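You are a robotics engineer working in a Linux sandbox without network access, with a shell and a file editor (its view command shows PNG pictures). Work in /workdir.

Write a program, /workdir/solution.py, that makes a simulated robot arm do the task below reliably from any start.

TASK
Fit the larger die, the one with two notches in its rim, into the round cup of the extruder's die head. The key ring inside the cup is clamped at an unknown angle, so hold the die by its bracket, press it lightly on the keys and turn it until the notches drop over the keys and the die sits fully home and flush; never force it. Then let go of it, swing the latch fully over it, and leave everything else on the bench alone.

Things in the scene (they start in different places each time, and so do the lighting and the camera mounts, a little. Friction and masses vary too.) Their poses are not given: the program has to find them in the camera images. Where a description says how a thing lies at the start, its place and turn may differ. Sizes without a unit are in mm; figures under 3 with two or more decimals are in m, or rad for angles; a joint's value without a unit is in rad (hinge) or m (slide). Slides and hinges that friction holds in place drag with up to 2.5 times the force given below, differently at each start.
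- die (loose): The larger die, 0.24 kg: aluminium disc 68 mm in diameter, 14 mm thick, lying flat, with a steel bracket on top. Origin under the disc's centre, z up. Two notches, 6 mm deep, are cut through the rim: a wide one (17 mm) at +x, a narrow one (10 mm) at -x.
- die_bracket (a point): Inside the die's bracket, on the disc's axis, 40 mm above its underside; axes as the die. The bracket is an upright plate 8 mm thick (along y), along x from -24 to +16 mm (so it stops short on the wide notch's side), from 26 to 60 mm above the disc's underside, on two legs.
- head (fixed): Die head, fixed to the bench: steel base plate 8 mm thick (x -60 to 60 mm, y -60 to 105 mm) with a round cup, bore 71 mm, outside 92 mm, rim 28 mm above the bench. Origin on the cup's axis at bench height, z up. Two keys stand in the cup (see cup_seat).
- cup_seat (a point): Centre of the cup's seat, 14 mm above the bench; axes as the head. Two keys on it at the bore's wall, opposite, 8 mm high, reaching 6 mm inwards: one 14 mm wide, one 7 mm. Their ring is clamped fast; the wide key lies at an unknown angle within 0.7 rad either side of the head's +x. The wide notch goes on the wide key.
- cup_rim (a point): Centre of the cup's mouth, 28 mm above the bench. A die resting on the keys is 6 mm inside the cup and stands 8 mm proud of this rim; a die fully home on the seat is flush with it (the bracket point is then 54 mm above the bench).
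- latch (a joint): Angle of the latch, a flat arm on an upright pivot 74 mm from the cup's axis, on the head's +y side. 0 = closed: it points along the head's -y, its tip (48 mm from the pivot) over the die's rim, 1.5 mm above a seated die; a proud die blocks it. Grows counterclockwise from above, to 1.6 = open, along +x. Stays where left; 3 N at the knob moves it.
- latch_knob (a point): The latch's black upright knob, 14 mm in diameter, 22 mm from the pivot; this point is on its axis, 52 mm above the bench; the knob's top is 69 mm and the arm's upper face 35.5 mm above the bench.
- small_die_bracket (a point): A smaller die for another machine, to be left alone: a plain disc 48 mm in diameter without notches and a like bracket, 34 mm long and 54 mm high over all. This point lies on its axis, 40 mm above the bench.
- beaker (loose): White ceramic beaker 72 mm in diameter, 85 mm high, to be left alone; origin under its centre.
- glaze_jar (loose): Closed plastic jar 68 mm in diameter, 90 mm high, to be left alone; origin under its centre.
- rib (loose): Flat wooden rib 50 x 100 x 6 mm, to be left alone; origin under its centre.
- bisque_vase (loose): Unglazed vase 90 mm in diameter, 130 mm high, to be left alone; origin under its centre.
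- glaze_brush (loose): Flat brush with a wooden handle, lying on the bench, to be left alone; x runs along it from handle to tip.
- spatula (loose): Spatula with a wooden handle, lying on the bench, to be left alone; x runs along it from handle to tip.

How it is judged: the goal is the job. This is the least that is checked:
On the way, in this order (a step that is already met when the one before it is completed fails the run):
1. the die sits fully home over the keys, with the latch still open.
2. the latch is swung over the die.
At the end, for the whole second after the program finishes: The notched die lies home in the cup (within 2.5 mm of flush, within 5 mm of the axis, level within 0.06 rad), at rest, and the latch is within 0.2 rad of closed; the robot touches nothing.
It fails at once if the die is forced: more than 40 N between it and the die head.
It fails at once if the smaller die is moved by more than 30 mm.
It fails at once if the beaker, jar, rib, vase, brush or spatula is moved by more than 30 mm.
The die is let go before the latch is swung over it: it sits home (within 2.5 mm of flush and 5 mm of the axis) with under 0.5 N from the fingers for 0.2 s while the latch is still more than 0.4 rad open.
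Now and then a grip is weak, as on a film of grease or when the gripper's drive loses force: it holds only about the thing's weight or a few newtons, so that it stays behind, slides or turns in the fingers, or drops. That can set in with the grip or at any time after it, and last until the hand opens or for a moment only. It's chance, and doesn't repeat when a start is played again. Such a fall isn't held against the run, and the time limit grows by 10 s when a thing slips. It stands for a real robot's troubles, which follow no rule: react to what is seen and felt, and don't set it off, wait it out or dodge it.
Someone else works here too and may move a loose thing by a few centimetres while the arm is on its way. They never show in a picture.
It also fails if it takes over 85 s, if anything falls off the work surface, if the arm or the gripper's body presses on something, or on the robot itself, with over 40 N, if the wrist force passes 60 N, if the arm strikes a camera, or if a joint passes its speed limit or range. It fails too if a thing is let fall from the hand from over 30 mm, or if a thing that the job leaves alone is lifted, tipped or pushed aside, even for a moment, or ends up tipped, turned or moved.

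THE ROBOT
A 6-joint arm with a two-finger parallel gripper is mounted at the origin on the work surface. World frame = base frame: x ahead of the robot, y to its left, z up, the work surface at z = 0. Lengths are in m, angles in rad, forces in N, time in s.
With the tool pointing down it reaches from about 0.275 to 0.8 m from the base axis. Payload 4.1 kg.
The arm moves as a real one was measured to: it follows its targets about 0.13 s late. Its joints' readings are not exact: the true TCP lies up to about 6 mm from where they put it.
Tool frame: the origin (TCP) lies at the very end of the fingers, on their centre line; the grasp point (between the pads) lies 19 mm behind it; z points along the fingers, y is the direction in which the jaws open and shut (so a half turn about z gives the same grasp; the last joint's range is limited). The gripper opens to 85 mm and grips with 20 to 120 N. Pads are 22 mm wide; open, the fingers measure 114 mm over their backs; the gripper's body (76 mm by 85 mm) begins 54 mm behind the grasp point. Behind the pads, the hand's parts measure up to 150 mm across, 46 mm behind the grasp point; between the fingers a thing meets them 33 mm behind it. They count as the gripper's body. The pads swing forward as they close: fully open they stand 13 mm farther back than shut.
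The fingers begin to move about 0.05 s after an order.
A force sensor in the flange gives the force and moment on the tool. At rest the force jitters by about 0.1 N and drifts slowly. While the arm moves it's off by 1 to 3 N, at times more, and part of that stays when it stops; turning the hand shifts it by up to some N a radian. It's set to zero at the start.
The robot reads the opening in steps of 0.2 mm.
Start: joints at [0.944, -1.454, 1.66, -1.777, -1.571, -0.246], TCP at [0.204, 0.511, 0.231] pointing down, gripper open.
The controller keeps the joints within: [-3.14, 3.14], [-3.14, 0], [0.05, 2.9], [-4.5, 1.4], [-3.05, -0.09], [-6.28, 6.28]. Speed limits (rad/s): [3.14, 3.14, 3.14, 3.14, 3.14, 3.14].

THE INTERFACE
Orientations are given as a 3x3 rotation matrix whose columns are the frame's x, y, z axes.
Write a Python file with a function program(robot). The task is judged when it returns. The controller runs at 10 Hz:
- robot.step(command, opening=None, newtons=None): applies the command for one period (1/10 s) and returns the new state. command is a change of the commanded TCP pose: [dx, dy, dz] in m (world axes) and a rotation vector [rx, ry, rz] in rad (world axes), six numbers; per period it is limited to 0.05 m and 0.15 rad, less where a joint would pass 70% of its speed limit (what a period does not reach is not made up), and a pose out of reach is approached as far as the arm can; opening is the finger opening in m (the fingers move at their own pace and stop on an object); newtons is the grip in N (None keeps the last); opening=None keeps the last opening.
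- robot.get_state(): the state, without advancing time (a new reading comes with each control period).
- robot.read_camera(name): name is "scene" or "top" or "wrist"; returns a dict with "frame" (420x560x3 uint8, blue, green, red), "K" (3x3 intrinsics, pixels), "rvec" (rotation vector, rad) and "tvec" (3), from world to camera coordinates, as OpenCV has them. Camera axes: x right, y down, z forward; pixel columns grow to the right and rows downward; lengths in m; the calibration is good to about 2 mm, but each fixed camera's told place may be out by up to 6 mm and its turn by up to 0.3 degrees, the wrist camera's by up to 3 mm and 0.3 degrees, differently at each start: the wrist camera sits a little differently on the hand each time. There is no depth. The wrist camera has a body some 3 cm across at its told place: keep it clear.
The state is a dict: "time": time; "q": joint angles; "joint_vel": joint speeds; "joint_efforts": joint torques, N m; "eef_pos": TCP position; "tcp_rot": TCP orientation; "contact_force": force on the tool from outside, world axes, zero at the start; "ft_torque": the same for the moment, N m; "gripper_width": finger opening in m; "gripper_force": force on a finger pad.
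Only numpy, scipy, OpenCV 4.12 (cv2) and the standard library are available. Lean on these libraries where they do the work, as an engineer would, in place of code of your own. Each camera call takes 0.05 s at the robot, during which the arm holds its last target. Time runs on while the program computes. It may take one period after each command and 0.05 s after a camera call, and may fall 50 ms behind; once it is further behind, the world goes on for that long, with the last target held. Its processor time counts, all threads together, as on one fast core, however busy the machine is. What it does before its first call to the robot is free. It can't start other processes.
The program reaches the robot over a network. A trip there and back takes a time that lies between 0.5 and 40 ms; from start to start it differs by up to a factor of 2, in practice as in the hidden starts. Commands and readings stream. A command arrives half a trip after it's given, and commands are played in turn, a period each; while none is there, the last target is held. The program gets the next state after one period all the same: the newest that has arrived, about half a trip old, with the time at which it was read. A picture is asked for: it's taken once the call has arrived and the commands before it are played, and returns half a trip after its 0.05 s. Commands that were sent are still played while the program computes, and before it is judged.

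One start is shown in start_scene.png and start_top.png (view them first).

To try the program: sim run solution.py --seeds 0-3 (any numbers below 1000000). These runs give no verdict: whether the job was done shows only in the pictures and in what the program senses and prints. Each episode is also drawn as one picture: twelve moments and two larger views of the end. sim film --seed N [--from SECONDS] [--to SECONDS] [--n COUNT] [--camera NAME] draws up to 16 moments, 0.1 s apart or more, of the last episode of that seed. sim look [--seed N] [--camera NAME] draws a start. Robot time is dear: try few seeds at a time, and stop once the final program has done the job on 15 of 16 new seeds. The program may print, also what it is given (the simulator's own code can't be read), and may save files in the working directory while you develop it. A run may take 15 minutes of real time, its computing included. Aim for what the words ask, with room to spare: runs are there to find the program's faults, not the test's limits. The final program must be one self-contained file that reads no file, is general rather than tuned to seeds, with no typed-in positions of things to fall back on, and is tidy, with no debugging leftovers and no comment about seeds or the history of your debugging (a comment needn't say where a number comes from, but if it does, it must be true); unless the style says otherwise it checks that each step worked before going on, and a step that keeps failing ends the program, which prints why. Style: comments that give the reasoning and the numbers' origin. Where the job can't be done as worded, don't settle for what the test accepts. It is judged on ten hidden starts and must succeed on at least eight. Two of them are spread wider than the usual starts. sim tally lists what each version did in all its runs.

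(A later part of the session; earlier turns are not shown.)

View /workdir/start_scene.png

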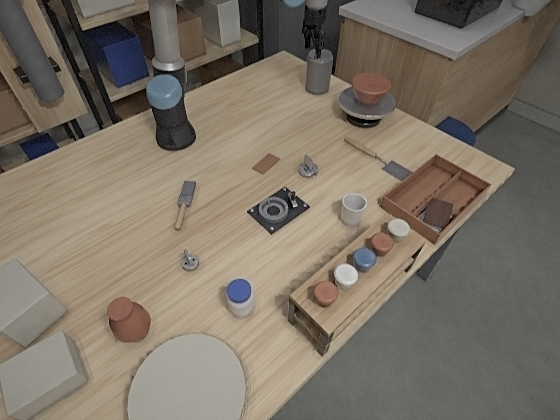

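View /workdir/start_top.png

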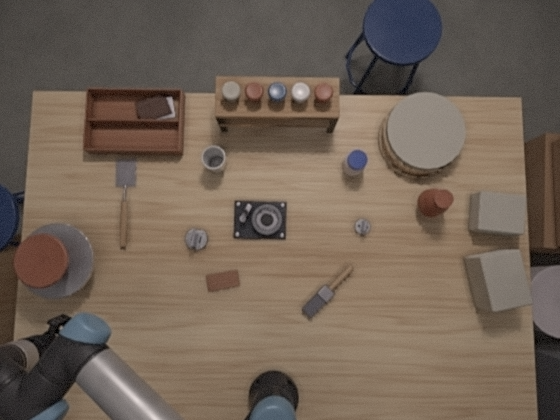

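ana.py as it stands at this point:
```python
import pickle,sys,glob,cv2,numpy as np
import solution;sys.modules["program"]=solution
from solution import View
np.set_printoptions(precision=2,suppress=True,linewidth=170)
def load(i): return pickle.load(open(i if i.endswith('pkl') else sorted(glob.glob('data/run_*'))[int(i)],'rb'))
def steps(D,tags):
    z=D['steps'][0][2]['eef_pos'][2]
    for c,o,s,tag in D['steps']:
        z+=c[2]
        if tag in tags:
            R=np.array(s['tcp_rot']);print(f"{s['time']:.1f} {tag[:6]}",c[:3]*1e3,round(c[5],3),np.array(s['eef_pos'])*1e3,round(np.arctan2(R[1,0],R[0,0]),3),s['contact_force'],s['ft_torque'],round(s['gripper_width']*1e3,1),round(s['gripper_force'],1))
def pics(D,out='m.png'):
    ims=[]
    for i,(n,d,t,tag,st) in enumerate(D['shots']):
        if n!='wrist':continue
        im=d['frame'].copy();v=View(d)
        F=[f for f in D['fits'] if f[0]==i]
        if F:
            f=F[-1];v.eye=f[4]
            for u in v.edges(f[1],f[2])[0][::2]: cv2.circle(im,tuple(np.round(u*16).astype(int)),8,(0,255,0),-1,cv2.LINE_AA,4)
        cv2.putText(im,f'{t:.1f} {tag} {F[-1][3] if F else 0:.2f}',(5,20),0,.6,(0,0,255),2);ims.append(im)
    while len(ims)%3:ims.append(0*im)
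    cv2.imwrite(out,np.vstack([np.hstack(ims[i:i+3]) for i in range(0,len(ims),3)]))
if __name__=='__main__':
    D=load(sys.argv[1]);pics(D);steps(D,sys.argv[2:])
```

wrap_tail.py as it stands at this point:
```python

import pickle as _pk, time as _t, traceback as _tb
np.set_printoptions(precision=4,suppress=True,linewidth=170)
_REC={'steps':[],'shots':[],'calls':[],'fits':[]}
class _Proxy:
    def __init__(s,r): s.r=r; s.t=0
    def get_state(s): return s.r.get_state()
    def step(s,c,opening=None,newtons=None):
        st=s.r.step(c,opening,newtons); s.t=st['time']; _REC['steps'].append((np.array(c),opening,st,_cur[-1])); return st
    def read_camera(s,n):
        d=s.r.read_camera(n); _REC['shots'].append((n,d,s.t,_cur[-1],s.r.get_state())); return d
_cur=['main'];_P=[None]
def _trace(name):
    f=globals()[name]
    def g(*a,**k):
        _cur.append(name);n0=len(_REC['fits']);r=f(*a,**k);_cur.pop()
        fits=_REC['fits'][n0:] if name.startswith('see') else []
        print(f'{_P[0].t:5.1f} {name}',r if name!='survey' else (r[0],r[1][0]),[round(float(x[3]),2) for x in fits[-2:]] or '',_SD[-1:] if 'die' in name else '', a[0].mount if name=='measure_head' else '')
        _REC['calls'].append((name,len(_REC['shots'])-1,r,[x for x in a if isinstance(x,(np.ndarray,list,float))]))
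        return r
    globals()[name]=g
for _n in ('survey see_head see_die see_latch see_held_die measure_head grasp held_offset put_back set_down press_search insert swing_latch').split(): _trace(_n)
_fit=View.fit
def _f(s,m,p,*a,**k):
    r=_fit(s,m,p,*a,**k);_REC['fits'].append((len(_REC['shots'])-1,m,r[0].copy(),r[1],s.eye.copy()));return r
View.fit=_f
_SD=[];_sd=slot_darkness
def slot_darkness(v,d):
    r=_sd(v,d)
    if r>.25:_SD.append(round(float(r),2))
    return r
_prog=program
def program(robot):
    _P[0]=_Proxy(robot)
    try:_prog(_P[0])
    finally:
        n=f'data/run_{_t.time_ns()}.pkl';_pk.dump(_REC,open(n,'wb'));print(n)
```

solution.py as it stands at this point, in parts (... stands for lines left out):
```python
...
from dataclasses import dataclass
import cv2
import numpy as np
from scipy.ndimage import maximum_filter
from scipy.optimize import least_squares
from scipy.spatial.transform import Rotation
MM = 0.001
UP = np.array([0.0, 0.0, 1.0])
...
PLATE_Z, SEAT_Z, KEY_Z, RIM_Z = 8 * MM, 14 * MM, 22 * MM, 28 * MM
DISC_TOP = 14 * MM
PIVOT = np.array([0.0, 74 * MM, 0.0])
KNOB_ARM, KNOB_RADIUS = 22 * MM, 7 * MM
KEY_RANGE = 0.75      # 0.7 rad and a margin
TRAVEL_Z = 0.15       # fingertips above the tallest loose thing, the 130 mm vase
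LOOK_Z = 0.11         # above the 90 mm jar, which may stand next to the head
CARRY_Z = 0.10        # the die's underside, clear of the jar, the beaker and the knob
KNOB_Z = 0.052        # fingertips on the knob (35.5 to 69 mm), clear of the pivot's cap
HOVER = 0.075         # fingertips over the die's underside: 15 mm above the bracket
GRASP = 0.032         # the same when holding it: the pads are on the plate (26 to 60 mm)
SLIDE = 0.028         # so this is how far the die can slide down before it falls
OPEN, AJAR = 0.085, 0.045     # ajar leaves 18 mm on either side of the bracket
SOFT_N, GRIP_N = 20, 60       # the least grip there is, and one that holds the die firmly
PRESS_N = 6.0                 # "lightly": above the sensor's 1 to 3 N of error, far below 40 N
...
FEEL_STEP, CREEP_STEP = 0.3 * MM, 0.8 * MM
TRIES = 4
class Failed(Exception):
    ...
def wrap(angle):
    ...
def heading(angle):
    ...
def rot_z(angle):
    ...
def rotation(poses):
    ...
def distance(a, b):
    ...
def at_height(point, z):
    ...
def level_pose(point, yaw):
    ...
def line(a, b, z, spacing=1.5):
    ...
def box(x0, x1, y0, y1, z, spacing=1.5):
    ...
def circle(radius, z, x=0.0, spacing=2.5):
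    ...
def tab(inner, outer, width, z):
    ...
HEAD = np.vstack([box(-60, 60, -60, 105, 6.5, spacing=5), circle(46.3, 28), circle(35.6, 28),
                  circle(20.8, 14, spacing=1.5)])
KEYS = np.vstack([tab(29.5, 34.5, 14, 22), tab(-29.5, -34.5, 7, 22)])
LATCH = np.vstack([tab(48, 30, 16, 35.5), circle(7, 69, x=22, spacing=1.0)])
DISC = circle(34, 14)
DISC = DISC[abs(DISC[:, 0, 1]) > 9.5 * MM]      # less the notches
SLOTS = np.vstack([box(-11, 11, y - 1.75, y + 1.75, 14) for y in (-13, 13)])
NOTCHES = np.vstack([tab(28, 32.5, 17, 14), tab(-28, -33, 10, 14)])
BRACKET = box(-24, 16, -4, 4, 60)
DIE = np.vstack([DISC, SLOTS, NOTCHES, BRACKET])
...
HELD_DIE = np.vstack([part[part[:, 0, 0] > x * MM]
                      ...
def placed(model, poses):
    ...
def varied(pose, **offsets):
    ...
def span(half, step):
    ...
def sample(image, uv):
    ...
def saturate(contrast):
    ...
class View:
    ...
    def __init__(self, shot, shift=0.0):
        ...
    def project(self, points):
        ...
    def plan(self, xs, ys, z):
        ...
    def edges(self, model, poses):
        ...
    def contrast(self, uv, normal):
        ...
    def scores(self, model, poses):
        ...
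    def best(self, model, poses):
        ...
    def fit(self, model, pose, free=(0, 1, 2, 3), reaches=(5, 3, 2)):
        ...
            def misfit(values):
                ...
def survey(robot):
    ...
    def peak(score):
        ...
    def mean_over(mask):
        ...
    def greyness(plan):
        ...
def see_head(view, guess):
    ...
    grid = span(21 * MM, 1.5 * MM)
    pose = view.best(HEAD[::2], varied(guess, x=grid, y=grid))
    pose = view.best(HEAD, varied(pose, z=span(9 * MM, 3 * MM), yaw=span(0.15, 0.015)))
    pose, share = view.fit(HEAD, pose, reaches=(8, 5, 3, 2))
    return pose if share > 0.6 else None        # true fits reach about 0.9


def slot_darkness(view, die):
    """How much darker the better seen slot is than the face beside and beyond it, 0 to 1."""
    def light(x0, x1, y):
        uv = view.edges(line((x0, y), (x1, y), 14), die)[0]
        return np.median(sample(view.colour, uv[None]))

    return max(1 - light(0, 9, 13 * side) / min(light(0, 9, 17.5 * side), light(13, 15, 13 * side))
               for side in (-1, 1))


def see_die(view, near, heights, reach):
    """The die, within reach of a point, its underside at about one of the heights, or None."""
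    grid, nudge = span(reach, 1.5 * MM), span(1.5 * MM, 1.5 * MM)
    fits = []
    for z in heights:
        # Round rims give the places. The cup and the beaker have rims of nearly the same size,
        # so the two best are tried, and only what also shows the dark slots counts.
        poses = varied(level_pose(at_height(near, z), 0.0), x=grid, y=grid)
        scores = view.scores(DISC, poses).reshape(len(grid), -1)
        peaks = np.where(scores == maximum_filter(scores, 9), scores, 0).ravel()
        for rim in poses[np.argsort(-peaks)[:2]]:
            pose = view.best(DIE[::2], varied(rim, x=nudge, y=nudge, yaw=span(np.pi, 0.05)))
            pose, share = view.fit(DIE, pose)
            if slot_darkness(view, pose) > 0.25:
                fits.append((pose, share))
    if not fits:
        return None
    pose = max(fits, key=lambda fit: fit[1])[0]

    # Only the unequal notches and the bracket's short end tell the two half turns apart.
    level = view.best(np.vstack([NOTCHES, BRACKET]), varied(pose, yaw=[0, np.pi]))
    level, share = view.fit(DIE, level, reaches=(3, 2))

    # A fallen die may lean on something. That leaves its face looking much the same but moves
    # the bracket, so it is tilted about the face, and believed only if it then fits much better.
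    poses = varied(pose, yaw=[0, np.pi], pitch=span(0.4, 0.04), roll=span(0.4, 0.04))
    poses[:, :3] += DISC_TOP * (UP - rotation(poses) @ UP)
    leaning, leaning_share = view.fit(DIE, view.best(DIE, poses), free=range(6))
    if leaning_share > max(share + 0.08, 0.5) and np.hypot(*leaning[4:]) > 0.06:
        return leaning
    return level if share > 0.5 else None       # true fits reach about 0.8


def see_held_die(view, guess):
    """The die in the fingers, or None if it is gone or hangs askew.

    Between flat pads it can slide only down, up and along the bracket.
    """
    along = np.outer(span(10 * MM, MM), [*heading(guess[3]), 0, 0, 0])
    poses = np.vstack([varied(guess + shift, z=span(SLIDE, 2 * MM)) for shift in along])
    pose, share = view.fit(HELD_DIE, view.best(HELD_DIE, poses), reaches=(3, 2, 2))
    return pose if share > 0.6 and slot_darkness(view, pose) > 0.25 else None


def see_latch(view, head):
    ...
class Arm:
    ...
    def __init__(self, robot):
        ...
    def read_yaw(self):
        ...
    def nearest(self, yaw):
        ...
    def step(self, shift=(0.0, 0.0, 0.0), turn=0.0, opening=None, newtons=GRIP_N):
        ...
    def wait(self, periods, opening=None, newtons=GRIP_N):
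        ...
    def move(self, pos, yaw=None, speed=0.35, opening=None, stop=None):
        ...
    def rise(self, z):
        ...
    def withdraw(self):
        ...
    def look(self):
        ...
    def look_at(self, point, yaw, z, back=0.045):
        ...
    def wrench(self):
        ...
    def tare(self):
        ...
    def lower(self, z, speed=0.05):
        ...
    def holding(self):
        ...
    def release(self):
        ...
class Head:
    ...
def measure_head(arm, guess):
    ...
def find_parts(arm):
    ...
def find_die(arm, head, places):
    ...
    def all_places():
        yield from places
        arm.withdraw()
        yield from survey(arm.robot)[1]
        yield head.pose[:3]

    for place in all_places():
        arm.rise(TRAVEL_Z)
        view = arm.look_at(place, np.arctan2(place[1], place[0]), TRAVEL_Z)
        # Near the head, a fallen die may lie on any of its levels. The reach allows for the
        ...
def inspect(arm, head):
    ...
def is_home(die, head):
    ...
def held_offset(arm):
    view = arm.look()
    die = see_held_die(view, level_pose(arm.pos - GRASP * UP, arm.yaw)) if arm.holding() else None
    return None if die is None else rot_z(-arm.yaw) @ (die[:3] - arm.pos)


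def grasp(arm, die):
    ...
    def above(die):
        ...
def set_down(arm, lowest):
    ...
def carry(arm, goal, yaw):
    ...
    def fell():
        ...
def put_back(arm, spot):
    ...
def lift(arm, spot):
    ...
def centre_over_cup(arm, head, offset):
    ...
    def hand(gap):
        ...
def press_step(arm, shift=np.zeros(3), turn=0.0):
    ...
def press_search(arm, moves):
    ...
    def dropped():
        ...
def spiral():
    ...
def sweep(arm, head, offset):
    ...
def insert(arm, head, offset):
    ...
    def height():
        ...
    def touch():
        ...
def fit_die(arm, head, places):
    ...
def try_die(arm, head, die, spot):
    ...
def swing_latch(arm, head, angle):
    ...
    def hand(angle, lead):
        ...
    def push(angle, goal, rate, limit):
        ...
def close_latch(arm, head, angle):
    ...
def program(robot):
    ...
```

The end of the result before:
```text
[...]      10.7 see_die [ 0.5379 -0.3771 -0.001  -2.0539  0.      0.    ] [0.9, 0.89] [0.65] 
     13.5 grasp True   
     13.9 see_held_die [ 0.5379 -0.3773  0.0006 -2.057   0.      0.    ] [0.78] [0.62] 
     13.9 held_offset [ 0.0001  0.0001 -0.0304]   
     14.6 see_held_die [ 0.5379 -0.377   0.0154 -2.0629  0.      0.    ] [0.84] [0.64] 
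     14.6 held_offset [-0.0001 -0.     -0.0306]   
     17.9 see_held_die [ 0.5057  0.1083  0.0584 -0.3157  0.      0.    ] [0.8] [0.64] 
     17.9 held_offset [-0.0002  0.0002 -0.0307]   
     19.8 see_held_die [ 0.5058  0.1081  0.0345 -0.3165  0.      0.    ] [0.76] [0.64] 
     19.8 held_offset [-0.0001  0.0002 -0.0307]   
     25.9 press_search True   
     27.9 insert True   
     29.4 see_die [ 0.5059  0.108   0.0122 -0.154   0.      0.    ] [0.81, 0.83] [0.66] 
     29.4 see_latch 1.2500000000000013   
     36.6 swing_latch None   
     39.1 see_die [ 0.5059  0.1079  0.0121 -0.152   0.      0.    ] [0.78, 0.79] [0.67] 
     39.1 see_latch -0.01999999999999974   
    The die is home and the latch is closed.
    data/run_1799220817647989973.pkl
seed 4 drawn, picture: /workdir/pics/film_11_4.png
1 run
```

```bash
cd /workdir; cat > pk.py <<'E'
import ana,sys,numpy as np,itertools
for i in sys.argv[1:]:
    D=ana.load(i);out=[]
    for tag,g in itertools.groupby(D['steps'],lambda s:s[3]):
        g=list(g);F=np.array([s[2]['contact_force'] for s in g]);T=np.array([s[2]['ft_torque'] for s in g]);d=np.linalg.norm(F-F[0],axis=1)
        if tag not in('main','measure_head','held_offset'):out.append(f"{tag} {d.max():.1f}@{g[d.argmax()][2]['time']:.1f} tz{abs(T[:,2]-T[0,2]).max():.2f}")
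    print(i,out)
E
python3 pk.py 1 2 3 4 5; python3 ana.py 4 grasp | tail -9;python3 ana.py 4 swing_latch | tail -22; python3 ana.py 3 grasp held_offset set_down | awk '$1>12.3 && $1<15.5'
cat > t2.py <<'E'
from solution import *
import pickle,glob,ana
def ss(v,p): return max(v.scores(h,p[None])[0] for h in np.split(SLOTS,2))
_fit=View.fit
def f(s,*a,**k):
    r=_fit(s,*a,**k);print(f'{r[1]:.2f}/{ss(s,r[0]):.2f}',end=' ');return r
View.fit=f
for f in sorted(glob.glob('data/ex1*')):
    D=pickle.load(open(f,'rb'));h=D['h']
    for i in (0,2):
        v=View(D['shots'][i][1]);print(see_die(v,np.array([h[1],h[2],0]),[0,.008,.014,.022,.028],.066))
for k in range(6):
    D=ana.load(str(k));L={}
    for i,m,p,q,eye in D['fits']:
        if q>.6 and len(m)==len(DIE):
            v=View(D['shots'][i][1]);v.eye=eye;L[i]=round(float(ss(v,p)),2)
    print(L)
E
python3 t2.py
```

```text
1 ['grasp 3.6@15.0 tz0.03', 'insert 5.2@25.7 tz0.01', 'press_search 8.4@27.8 tz0.04', 'insert 8.5@30.0 tz0.02', 'swing_latch 15.4@39.3 tz0.04']
2 ['grasp 6.5@12.5 tz0.14', 'insert 7.9@22.6 tz0.02', 'press_search 9.5@24.4 tz0.07', 'insert 7.6@26.6 tz0.03', 'swing_latch 20.0@35.2 tz0.12']
3 ['grasp 4.9@9.7 tz0.08', 'set_down 3.2@14.9 tz0.01', 'grasp 3.8@21.8 tz0.07', 'insert 7.0@36.1 tz0.02', 'press_search 10.6@37.7 tz0.03', 'insert 6.4@40.3 tz0.02', 'swing_latch 19.4@48.9 tz0.04']
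4 ['grasp 3.2@9.6 tz0.01', 'insert 7.0@22.5 tz0.02', 'press_search 7.5@24.4 tz0.03', 'insert 7.6@26.8 tz0.01', 'swing_latch 22.5@35.7 tz0.04']
5 ['grasp 4.6@10.1 tz0.03', 'insert 5.1@23.9 tz0.02', 'press_search 8.1@25.5 tz0.07', 'insert 4.6@27.9 tz0.01', 'swing_latch 19.6@36.4 tz0.07']
12.1 grasp [ 0.    0.   -3.07] 0.0 [ 541.94 -401.32   40.84] 0.379 [-0.68 -0.66 -0.7 ] [ 0.01 -0.01 -0.02] 45.0 0.0
12.2 grasp [ 0.    0.   -2.02] 0.0 [ 541.93 -401.31   37.49] 0.379 [ 0.   -1.33  0.31] [ 0.   -0.   -0.01] 45.0 0.0
12.3 grasp [ 0.    0.   -0.72] 0.0 [ 541.91 -401.3    35.07] 0.379 [-0.17 -1.26  0.12] [ 0.   -0.01 -0.01] 45.0 0.0
12.4 grasp [0. 0. 0.] 0.0 [ 541.92 -401.3    33.82] 0.379 [-0.77 -1.48  0.2 ] [-0.   -0.02 -0.02] 41.5 0.0
12.5 grasp [0. 0. 0.] 0.0 [ 541.93 -401.31   33.44] 0.379 [-0.6  -1.4   0.07] [-0.   -0.01 -0.01] 26.7 0.0
12.6 grasp [0. 0. 0.] 0.0 [ 541.94 -401.33   33.38] 0.379 [-0.59 -1.57  0.13] [ 0.   -0.01 -0.02] 11.7 0.0
12.7 grasp [0. 0. 0.] 0.0 [ 541.98 -401.37   33.45] 0.379 [-0.91 -1.36  1.65] [ 0.04  0.03 -0.02] 7.7 25.7
12.8 grasp [0. 0. 0.] 0.0 [ 541.98 -401.36   33.45] 0.379 [-0.76 -1.25  1.38] [ 0.01  0.01 -0.01] 7.7 25.7
12.9 grasp [0. 0. 0.] 0.0 [ 541.98 -401.37   33.45] 0.379 [-0.93 -1.51  1.23] [ 0.02  0.01 -0.02] 7.7 25.7
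33.8 swing_ [0. 0. 0.] 0.0 [454.02 -75.37  52.12] -1.657 [ 4.68 -2.06 -7.45] [-0.73 -1.85 -0.03] 28.0 3.8
33.9 swing_ [0. 0. 0.] 0.0 [453.51 -75.2   52.11] -1.679 [ 4.3  -2.73 -7.62] [-0.75 -1.77 -0.03] 28.0 3.6
34.0 swing_ [0. 0. 0.] 0.0 [453.38 -75.16  52.1 ] -1.685 [ 4.95 -2.91 -7.34] [-0.73 -1.73 -0.03] 28.0 3.6
34.1 swing_ [-0.31  0.14 -0.  ] -0.015 [453.35 -75.15  52.12] -1.688 [ 4.97 -2.71 -7.17] [-0.73 -1.73 -0.02] 28.0 3.5
34.2 swing_ [-0.31  0.15  0.  ] -0.015 [453.14 -75.05  52.11] -1.697 [ 4.7  -2.49 -7.25] [-0.75 -1.75 -0.03] 28.0 3.6
34.3 swing_ [-0.31  0.15  0.  ] -0.015 [452.86 -74.92  52.1 ] -1.711 [ 4.96 -2.41 -6.97] [-0.78 -1.74 -0.03] 28.0 3.6
34.4 swing_ [-0.31  0.16 -0.  ] -0.015 [452.55 -74.79  52.11] -1.726 [ 4.79 -2.39 -6.85] [-0.8  -1.73 -0.03] 28.0 3.6
34.5 swing_ [-0.31  0.16  0.  ] -0.015 [452.24 -74.64  52.11] -1.741 [ 4.64 -2.49 -7.33] [-0.83 -1.73 -0.04] 28.0 3.6
34.6 swing_ [-0.3   0.17  0.  ] -0.015 [451.92 -74.48  52.1 ] -1.756 [ 4.12 -2.14 -7.42] [-0.85 -1.72 -0.04] 28.0 3.6
34.7 swing_ [-0.3   0.17  0.  ] -0.015 [451.62 -74.31  52.1 ] -1.771 [ 4.58 -2.62 -7.41] [-0.86 -1.7  -0.03] 28.0 3.6
34.8 swing_ [-0.3   0.18  0.  ] -0.015 [451.3  -74.14  52.1 ] -1.786 [ 4.22 -2.84 -7.21] [-0.84 -1.68 -0.02] 28.0 3.6
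34.9 swing_ [-0.29  0.18  0.  ] -0.015 [451.   -73.95  52.09] -1.801 [ 4.04 -3.32 -7.19] [-0.83 -1.66 -0.01] 28.0 3.6
35.0 swing_ [-0.29  0.19  0.  ] -0.015 [450.7  -73.79  52.09] -1.816 [ 3.73 -2.67 -7.36] [-0.86 -1.65 -0.03] 28.0 3.6
35.1 swing_ [-0.29  0.19  0.  ] -0.015 [450.4  -73.62  52.09] -1.831 [ 4.   -2.54 -7.99] [-0.88 -1.63 -0.02] 28.0 3.6
35.2 swing_ [-0.29  0.19  0.  ] -0.015 [450.11 -73.44  52.09] -1.846 [ 4.66 -2.63 -6.99] [-0.91 -1.61 -0.02] 28.0 3.6
35.3 swing_ [-0.28  0.2   0.  ] -0.015 [449.81 -73.25  52.08] -1.861 [ 4.72 -2.81 -7.45] [-0.93 -1.6  -0.03] 28.0 3.6
35.4 swing_ [-0.28  0.2   0.  ] -0.015 [449.62 -73.04  52.11] -1.876 [ 6.47 -3.28 -8.95] [-0.92 -2.25  0.  ] 28.0 4.8
35.5 swing_ [-0.28  0.21  0.  ] -0.015 [449.52 -72.83  52.16] -1.891 [  9.41  -2.75 -11.02] [-0.93 -3.05  0.01] 28.0 6.3
35.6 swing_ [-0.27  0.21 -0.  ] -0.015 [449.42 -72.61  52.19] -1.906 [ 13.34  -2.88 -13.34] [-0.95 -3.86  0.02] 28.0 7.8
35.7 swing_ [ 1.7  -0.63  0.  ] 0.0 [449.44 -72.44  52.21] -1.919 [ 14.52  -2.54 -14.72] [-0.85 -4.14  0.03] 28.0 8.3
35.8 swing_ [ 3.16 -1.17  0.  ] 0.0 [450.05 -72.62  52.04] -1.925 [ 2.29  0.88 -3.57] [-0.07 -0.99  0.01] 28.0 2.0
35.9 swing_ [ 1.7  -0.63  0.  ] 0.0 [452.02 -73.47  52.08] -1.926 [-2.06  0.68 -0.26] [-0.01 -0.03  0.  ] 28.0 0.0
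12.4 grasp [ 0.    0.   -0.72] 0.0 [503.58 266.22  35.44] 2.379 [-2.09  0.16 -0.82] [ 0.01  0.02 -0.03] 45.0 0.0
12.5 grasp [0. 0. 0.] 0.0 [503.58 266.21  34.09] 2.379 [-2.31  0.21 -0.62] [ 0.01  0.01 -0.03] 42.6 0.0
12.6 grasp [0. 0. 0.] 0.0 [503.59 266.22  33.66] 2.379 [-2.13  0.31 -0.4 ] [ 0.01  0.01 -0.03] 28.0 0.0
12.7 grasp [0. 0. 0.] 0.0 [503.6  266.22  33.57] 2.379 [-2.32  0.08 -0.24] [ 0.01  0.03 -0.03] 13.0 0.0
12.8 grasp [0. 0. 0.] 0.0 [503.68 266.24  33.63] 2.379 [-2.09  0.54  0.72] [ 0.01 -0.01 -0.03] 7.5 26.5
12.9 grasp [0. 0. 0.] 0.0 [503.68 266.24  33.63] 2.379 [-2.05  0.34  0.62] [ 0.03 -0.02 -0.04] 7.5 26.5
13.0 grasp [0. 0. 0.] 0.0 [503.68 266.24  33.63] 2.379 [-2.12  0.41  0.79] [ 0.03 -0.02 -0.03] 7.5 26.5
13.1 held_o [0. 0. 0.] 0.0 [503.68 266.24  33.61] 2.379 [-1.78  0.26  0.21] [ 0.05 -0.09 -0.02] 7.7 14.6
13.2 held_o [0. 0. 0.] 0.0 [503.68 266.24  33.6 ] 2.379 [-1.94  0.57  0.24] [ 0.05 -0.09 -0.02] 7.7 14.3
13.3 held_o [0. 0. 0.] 0.0 [503.68 266.24  33.6 ] 2.379 [-1.79  0.61  0.43] [ 0.05 -0.08 -0.03] 7.7 14.3
13.4 held_o [0. 0. 0.] 0.0 [503.68 266.24  33.6 ] 2.379 [-1.95  0.61  0.17] [ 0.05 -0.09 -0.03] 7.7 14.3
13.8 held_o [0. 0. 0.] 0.0 [503.61 266.2   46.11] 2.379 [-2.39  0.38 -1.24] [-0.07  0.1  -0.03] 7.7 12.5
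13.9 held_o [0. 0. 0.] 0.0 [503.62 266.22  48.  ] 2.379 [-2.34  0.25 -2.51] [ 0.03  0.02 -0.04] 7.7 13.9
14.1 held_o [0. 0. 0.] 0.0 [503.6  266.23  48.39] 2.379 [-1.94  0.47 -2.66] [ 0.09 -0.05 -0.03] 7.7 13.9
14.2 held_o [0. 0. 0.] 0.0 [503.59 266.23  48.47] 2.379 [-1.99  0.32 -2.62] [ 0.08 -0.07 -0.03] 7.7 13.9
14.3 set_do [0. 0. 0.] 0.0 [503.58 266.23  48.47] 2.379 [-2.02  0.5  -2.58] [ 0.09 -0.08 -0.03] 7.7 13.9
14.4 set_do [0. 0. 0.] 0.0 [503.58 266.24  48.48] 2.379 [-1.93  0.48 -2.58] [ 0.09 -0.08 -0.03] 7.7 13.9
14.5 set_do [0. 0. 0.] 0.0 [503.58 266.22  48.47] 2.379 [-1.84  0.66 -2.51] [ 0.09 -0.09 -0.03] 7.7 13.9
14.6 set_do [0. 0. 0.] 0.0 [503.58 266.22  48.48] 2.379 [-1.81  0.77 -2.61] [ 0.09 -0.09 -0.03] 7.7 13.9
14.7 set_do [0. 0. 0.] 0.0 [503.57 266.23  48.46] 2.379 [-1.83  0.56 -2.67] [ 0.09 -0.08 -0.03] 7.7 13.9
14.8 set_do [-0.  -0.  -0.8] 0.0 [503.59 266.22  48.45] 2.379 [-2.86  0.13 -0.27] [-0.    0.2  -0.03] 7.7 14.2
14.9 set_do [-0.  -0.  -0.8] 0.0 [503.64 266.2   48.11] 2.379 [-3.12 -0.88  0.14] [-0.18  0.24 -0.03] 7.7 14.4
15.0 set_do [0. 0. 0.] 0.0 [503.64 266.2   47.43] 2.379 [-2.02 -0.02 -1.2 ] [ 0.02  0.03 -0.04] 10.1 0.0
15.1 set_do [0. 0. 0.] 0.0 [503.61 266.22  47.05] 2.379 [-2.06 -0.38 -1.43] [ 0.02  0.04 -0.03] 24.7 0.0
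15.2 set_do [0. 0. 0.] 0.0 [503.61 266.23  46.96] 2.379 [-1.93 -0.6  -1.3 ] [ 0.02  0.03 -0.03] 39.5 0.0
15.3 set_do [0. 0. 0.] 0.0 [503.62 266.22  46.96] 2.379 [-2.01 -0.32 -1.51] [ 0.01  0.03 -0.03] 45.0 0.0
15.4 set_do [0. 0. 0.] 0.0 [503.62 266.23  46.96] 2.379 [-1.97 -0.52 -1.49] [ 0.02  0.03 -0.04] 45.0 0.0
0.28/0.31 0.27/0.40 0.27/0.28 0.38/0.46 0.38/0.45 0.26/0.34 0.44/0.36 0.35/0.39 0.43/0.34 0.33/0.35 0.41/0.35 0.45/0.35 None
0.35/0.17 0.35/0.30 0.31/0.25 0.35/0.30 0.38/0.17 0.32/0.21 0.41/0.24 0.28/0.19 0.40/0.24 0.28/0.23 0.41/0.24 0.46/0.15 None
0.35/0.29 0.36/0.38 0.41/0.33 0.39/0.27 0.45/0.38 0.36/0.34 0.48/0.37 0.37/0.27 0.47/0.35 0.34/0.23 0.48/0.35 0.48/0.36 None
0.28/0.27 0.35/0.37 0.38/0.17 0.34/0.22 0.34/0.18 0.35/0.25 0.47/0.24 0.36/0.24 0.31/0.31 0.46/0.24 0.48/0.24 0.49/0.23 None
0.24/0.28 0.23/0.44 0.29/0.28 0.34/0.18 0.36/0.37 0.35/0.23 0.39/0.31 0.33/0.45 0.40/0.30 0.29/0.29 0.39/0.31 0.42/0.31 None
0.22/0.15 0.33/0.18 0.33/0.10 0.20/0.23 0.42/0.27 0.27/0.24 0.38/0.27 0.23/0.24 0.41/0.27 0.29/0.20 0.40/0.27 0.40/0.27 None
{4: 0.8, 5: 0.81, 9: 0.81, 10: 0.81}
{4: 0.78, 5: 0.8, 10: 0.79, 11: 0.8}
{4: 0.73, 5: 0.79, 10: 0.8, 11: 0.8}
{4: 0.8, 5: 0.8, 8: 0.8, 9: 0.8, 14: 0.81, 15: 0.81}
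{4: 0.79, 5: 0.8, 10: 0.79, 11: 0.8}
{4: 0.78, 5: 0.78, 10: 0.78, 11: 0.78}
```

```bash
cd /workdir; python3 - <<'E'
s=open('solution.py').read()
def rep(a,b):
    global s
    assert s.count(a)==1,a
    s=s.replace(a,b)
i=s.index('def slot_darkness');j=s.index('def see_die')
s=s[:i]+'''def shows_slots(view, die):
    """Whether the front half of either slot is there; the bracket may hide the other.

    Real slots score about 0.8, and chance edges in the empty cup under 0.5.
    """
    front = SLOTS[SLOTS[:, 0, 0] > 0]
    return any(view.scores(front[front[:, 0, 1] * side > 0], die[None])[0] > 0.6
               for side in (-1, 1))


'''+s[j:]
rep("if slot_darkness(view, pose) > 0.25:","if shows_slots(view, pose):")
rep("and slot_darkness(view, pose) > 0.25 else","and shows_slots(view, pose) else")
rep('''        view = arm.look_at(place, np.arctan2(place[1], place[0]), TRAVEL_Z)
''','''        # Facing outwards keeps the hand within reach; close by, it is quicker not to turn.
        yaw = arm.yaw if distance(place, arm.pos) < 0.03 else np.arctan2(place[1], place[0])
        view = arm.look_at(place, yaw, TRAVEL_Z)
''')
rep("0.015, 5)","0.015, 4)")
open('solution.py','w').write(s)
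w=open('wrap_tail.py').read()
i=w.index('_SD=[]');j=w.index('_prog=program')
w=w[:i]+'_SD=[]\n'+w[j:]
open('wrap_tail.py','w').write(w)
E
python3 t2.py | cut -c1-20,100-; python3 -c "
import ana
for i in range(6):
    D=ana.load(str(i));print([round(s[2]['gripper_force']) for s in D['steps'] if s[3]=='held_offset' or s[3]=='see_held_die'][::2])"
cat > inj_drop.py <<'E'

_ps=_Proxy.step;_I={'n':None,'cup':None}
_mh=measure_head
def measure_head(a,g):
    h=_mh(a,g);_I['cup']=h.pose[:3].copy();return h
def _step(s,c,opening=None,newtons=None):
    st=s.r.get_state()
    if _I['n'] is None and _I['cup'] is not None and st['gripper_force']>5 and TRIG(st,distance(st['eef_pos'],_I['cup'])):
        _I['n']=0;print('INJECT',st['time'],st['eef_pos'])
    if _I['n'] is not None:
        _I['n']+=1
        if _I['n']<=HOLD: opening=0.0095 if opening in (None,0.0) else opening
        if opening is not None and opening>0.02: _I['n']=999
        if _I['n']==HOLD+1: opening=0.0
    return _ps(s,c,opening,newtons)
_Proxy.step=_step
E
inj(){ (cat solution.py wrap_tail.py; echo "$2"; cat inj_drop.py) > dbg.py; sim run dbg.py --seeds $1 | grep -v -e see_held -e see_head; }
inj 1 'HOLD=3;TRIG=lambda s,d: d<0.25 and s["eef_pos"][2]>0.12'
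inj 3 'HOLD=3;TRIG=lambda s,d: d<0.004 and s["eef_pos"][2]<0.11'
inj 5 'HOLD=200;TRIG=lambda s,d: _cur[-1]=="press_search"'
(cat solution.py wrap_tail.py; cat <<'E'

_mh=measure_head
def measure_head(a,g):
    h=_mh(a,g);h.pose[:2]+=[0.0018,-0.0018];h.key_yaw-=0.45;return h
E
) > dbg.py; sim run dbg.py --seeds 6 | grep -v -e see_held
```

```text
0.28/0.31 0.27/0.40  None
0.35/0.17 0.35/0.30  None
0.35/0.29 0.36/0.38  None
0.28/0.27 0.35/0.37  None
0.24/0.28 0.23/0.44  None
0.22/0.15 0.33/0.18  None
{4: 0.8, 5: 0.81, 9:
{4: 0.78, 5: 0.8, 10
{4: 0.73, 5: 0.79, 1
{4: 0.8, 5: 0.8, 8: 
{4: 0.79, 5: 0.8, 10
{4: 0.78, 5: 0.78, 1
[35, 35, 34, 34, 34, 34]
[61, 61, 61, 61, 60, 60, 60, 60]
[61, 61, 60, 60, 60, 60, 60, 60]
[15, 14, 12, 14, 61, 61, 61, 61, 61, 61, 61, 61]
[61, 61, 61, 61, 61, 61, 61, 61]
[61, 61, 61, 61, 61, 61, 61, 61]
seed 1: ran (58.47 s, 2.45 s of it while the program computed)
  peaks (forces smoothed over 0.04 s; joint_speed as a share of its limit): {'wrist_N': 15.29, 'joint_speed': 0.54}
  printed:
      0.0 survey (array([0.536 , 0.064 , 0.    , 0.2618, 0.    , 0.    ]), array([ 0.572, -0.38 ,  0.   ]))   
      5.9 measure_head Head(pose=array([0.5363, 0.057 , 0.0016, 0.2629, 0.    , 0.    ]), key_yaw=np.float64(0.002853161137484961))   [ 0.0019 -0.002   0.    ]
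      8.5 see_die [ 0.5703 -0.3822  0.0014  1.3193 -0.0047  0.1542] [0.75, 0.89] [] 
     11.7 see_die [ 0.5726 -0.3835  0.0029  1.3203  0.      0.    ] [0.88, 0.89] [] 
     14.4 grasp True   
     14.8 held_offset [-0.0002  0.     -0.0309]   
     15.6 held_offset [-0.0002  0.0002 -0.0312]   
    INJECT 17.075 [ 0.5575 -0.1913  0.1319]
     17.6 put_back None   
    Taking the die again: it slipped on the way.
     19.1 see_die None [0.25, 0.38] [] 
     23.3 survey (array([0.536 , 0.064 , 0.    , 0.2618, 0.    , 0.    ]), array([ 0.533, -0.119,  0.   ]))   
     27.1 see_die [ 0.5345 -0.1239 -0.0001  0.6395  0.      0.    ] [0.83, 0.84] [] 
     29.1 see_die [ 0.535  -0.1242  0.0016  0.6434  0.      0.    ] [0.92, 0.91] [] 
     31.8 grasp True   
     32.2 held_offset [ 0.0002 -0.0001 -0.0308]   
     33.0 held_offset [-0.      0.0002 -0.0312]   
     35.2 held_offset [-0.0006  0.     -0.0329]   
     36.9 held_offset [-0.0005  0.     -0.0328]   
     43.4 press_search True   
     45.6 insert True   
     47.2 see_die [ 0.5369  0.057   0.0147 -0.0439  0.      0.    ] [0.82, 0.85] [] 
     47.2 see_latch 1.2500000000000013   
     54.4 swing_latch None   
     56.9 see_die [ 0.5369  0.0569  0.0146 -0.0446  0.      0.    ] [0.8, 0.83] [] 
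     56.9 see_latch 0.020000000000000295   
    The die is home and the latch is closed.
    data/run_1799220923059698829.pkl
seed 1 drawn, picture: /workdir/pics/film_12_1.png
1 run
seed 3: ran (51.46 s, 2.08 s of it while the program computed)
  peaks (forces smoothed over 0.04 s; joint_speed as a share of its limit): {'wrist_N': 17.37, 'joint_speed': 0.47}; upsets: ['die was moved 25 mm at 2.0 s']
  printed:
      0.0 survey (array([ 0.473 , -0.047 ,  0.    ,  0.1309,  0.    ,  0.    ]), array([0.596, 0.223, 0.   ]))   
      6.5 measure_head Head(pose=array([ 0.4704, -0.0429,  0.002 ,  0.0395,  0.    ,  0.    ]), key_yaw=np.float64(-0.5305202224431305))   [0.0005 0.0002 0.    ]
      8.6 see_die [ 0.5785  0.2481 -0.0002  1.3766  0.      0.    ] [0.72, 0.79] [] 
     10.8 see_die [0.5791 0.2471 0.0026 1.3692 0.     0.    ] [0.8, 0.82] [] 
     13.5 grasp True   
     13.9 held_offset [-0.0001  0.     -0.0321]   
     14.7 held_offset [ 0.0002  0.0001 -0.031 ]   
    INJECT 17.875 [ 0.47   -0.0427  0.0989]
     18.2 held_offset [-0.0009 -0.0017 -0.0722]   
     19.9 held_offset None   
     19.9 put_back None   
    Taking the die again: it slipped on the way.
     21.4 see_die [ 0.4695 -0.0422  0.0227 -0.7157  0.0368  0.1433] [0.64, 0.84] [] 
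     23.2 see_die [ 0.4707 -0.0428  0.0251 -0.7276 -0.011   0.1478] [0.53, 0.75] [] 
     26.0 grasp True   
     26.4 held_offset None   
     27.2 held_offset [ 0.0002  0.0006 -0.0321]   
     28.6 held_offset [ 0.      0.0007 -0.032 ]   
     30.4 held_offset [-0.0002  0.0006 -0.0324]   
     36.1 press_search True   
     38.1 insert True   
     40.0 see_die [ 0.47   -0.0441  0.0147 -0.5252  0.      0.    ] [0.79, 0.77] [] 
     40.0 see_latch 1.2600000000000013   
     47.4 swing_latch None   
     49.9 see_die [ 0.47   -0.0441  0.0142 -0.5299  0.      0.    ] [0.76, 0.75] [] 
     49.9 see_latch -0.009999999999999731   
    The die is home and the latch is closed.
    data/run_1799220977682161008.pkl
seed 3 drawn, picture: /workdir/pics/film_13_3.png
1 run
seed 5: ran (62.84 s, 1.47 s of it while the program computed)
  peaks (forces smoothed over 0.04 s; joint_speed as a share of its limit): {'wrist_N': 15.81, 'joint_speed': 0.45}
  printed:
      0.0 survey (array([ 0.563 ,  0.037 ,  0.    , -0.1309,  0.    ,  0.    ]), array([ 0.44 , -0.398,  0.   ]))   
      6.4 measure_head Head(pose=array([ 0.5621,  0.0375,  0.0005, -0.1385,  0.    ,  0.    ]), key_yaw=np.float64(-0.7584669650558342))   [-0.0015  0.0012  0.    ]
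      9.2 see_die [ 0.4406 -0.3973 -0.0015  2.5498  0.      0.    ] [0.92, 0.93] [] 
     13.7 see_die [ 0.4415 -0.3984 -0.      2.553   0.      0.    ] [0.8, 0.83] [] 
     16.4 grasp True   
     16.8 held_offset [-0.0005  0.0004 -0.0317]   
     17.6 held_offset [-0.0003  0.0004 -0.0319]   
     21.8 held_offset [-0.0011  0.0003 -0.0311]   
     23.6 held_offset [-0.0008  0.0002 -0.0324]   
    INJECT 28.4083 [0.5624 0.0367 0.0537]
     29.9 press_search True   
     29.9 insert True   
     31.9 see_die [ 0.5623  0.0363  0.0213 -0.9498  0.0015  0.0656] [0.58, 0.77] [] 
     31.9 see_latch 1.2300000000000013   
    Taking the die again: it is not home.
     33.8 see_die [ 0.562   0.0368  0.021  -0.9551  0.      0.    ] [0.77, 0.84] [] 
     36.5 grasp True   
     36.9 held_offset [ 0.      0.0005 -0.031 ]   
     37.7 held_offset [-0.0003  0.0003 -0.0317]   
     39.1 held_offset [-0.0004  0.0003 -0.0306]   
     40.9 held_offset [-0.0003  0.0003 -0.0318]   
     47.5 press_search True   
     49.6 insert True   
     51.5 see_die [ 0.5619  0.0367  0.0138 -0.7844  0.      0.    ] [0.84, 0.86] [] 
     51.5 see_latch 1.2300000000000013   
     58.8 swing_latch None   
     61.3 see_die [ 0.562   0.0366  0.0131 -0.785   0.      0.    ] [0.83, 0.83] [] 
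     61.3 see_latch 0.020000000000000295   
    The die is home and the latch is closed.
    data/run_1799221032652470586.pkl
seed 5 drawn, picture: /workdir/pics/film_14_5.png
1 run
seed 6: ran (54.05 s, 1.12 s of it while the program computed)
  peaks (forces smoothed over 0.04 s; joint_speed as a share of its limit): {'wrist_N': 15.11, 'joint_speed': 0.47}
  printed:
      0.0 survey (array([ 0.434, -0.089,  0.   , -0.   ,  0.   ,  0.   ]), array([0.551, 0.424, 0.   ]))   
      3.7 see_head [ 0.432  -0.0874  0.0032 -0.0815  0.      0.    ] [0.92]  
      5.3 see_head [ 0.4311 -0.088   0.0026 -0.0789  0.      0.    ] [0.93]  
      5.3 measure_head Head(pose=array([ 0.4311, -0.0869,  0.0026, -0.0789,  0.    ,  0.    ]), key_yaw=np.float64(0.601120498804414))   [0.0006 0.0009 0.    ]
      8.4 see_die [0.551  0.4262 0.0045 1.8823 0.     0.    ] [0.78, 0.84] [] 
     10.9 see_die [0.5519 0.4261 0.0047 1.8834 0.     0.    ] [0.84, 0.84] [] 
     13.7 grasp True   
     14.1 held_offset [-0.0001  0.     -0.031 ]   
     14.8 held_offset [-0.0004  0.0003 -0.0317]   
     18.3 held_offset [-0.0009  0.0001 -0.0327]   
     20.1 held_offset [-0.0008  0.0001 -0.0326]   
     25.3 press_search True   
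     37.8 press_search True   
     39.8 insert True   
     41.8 see_die [ 0.4312 -0.0874  0.0156  0.5895  0.      0.    ] [0.77, 0.84] [] 
     41.8 see_latch 1.3700000000000014   
     49.8 swing_latch None   
     52.4 see_die [ 0.4312 -0.0874  0.0157  0.5899  0.      0.    ] [0.76, 0.81] [] 
     52.4 see_latch -0.059999999999999776   
    The die is home and the latch is closed.
    data/run_1799221082111984102.pkl
seed 6 drawn, picture: /workdir/pics/film_15_6.png
1 run
```

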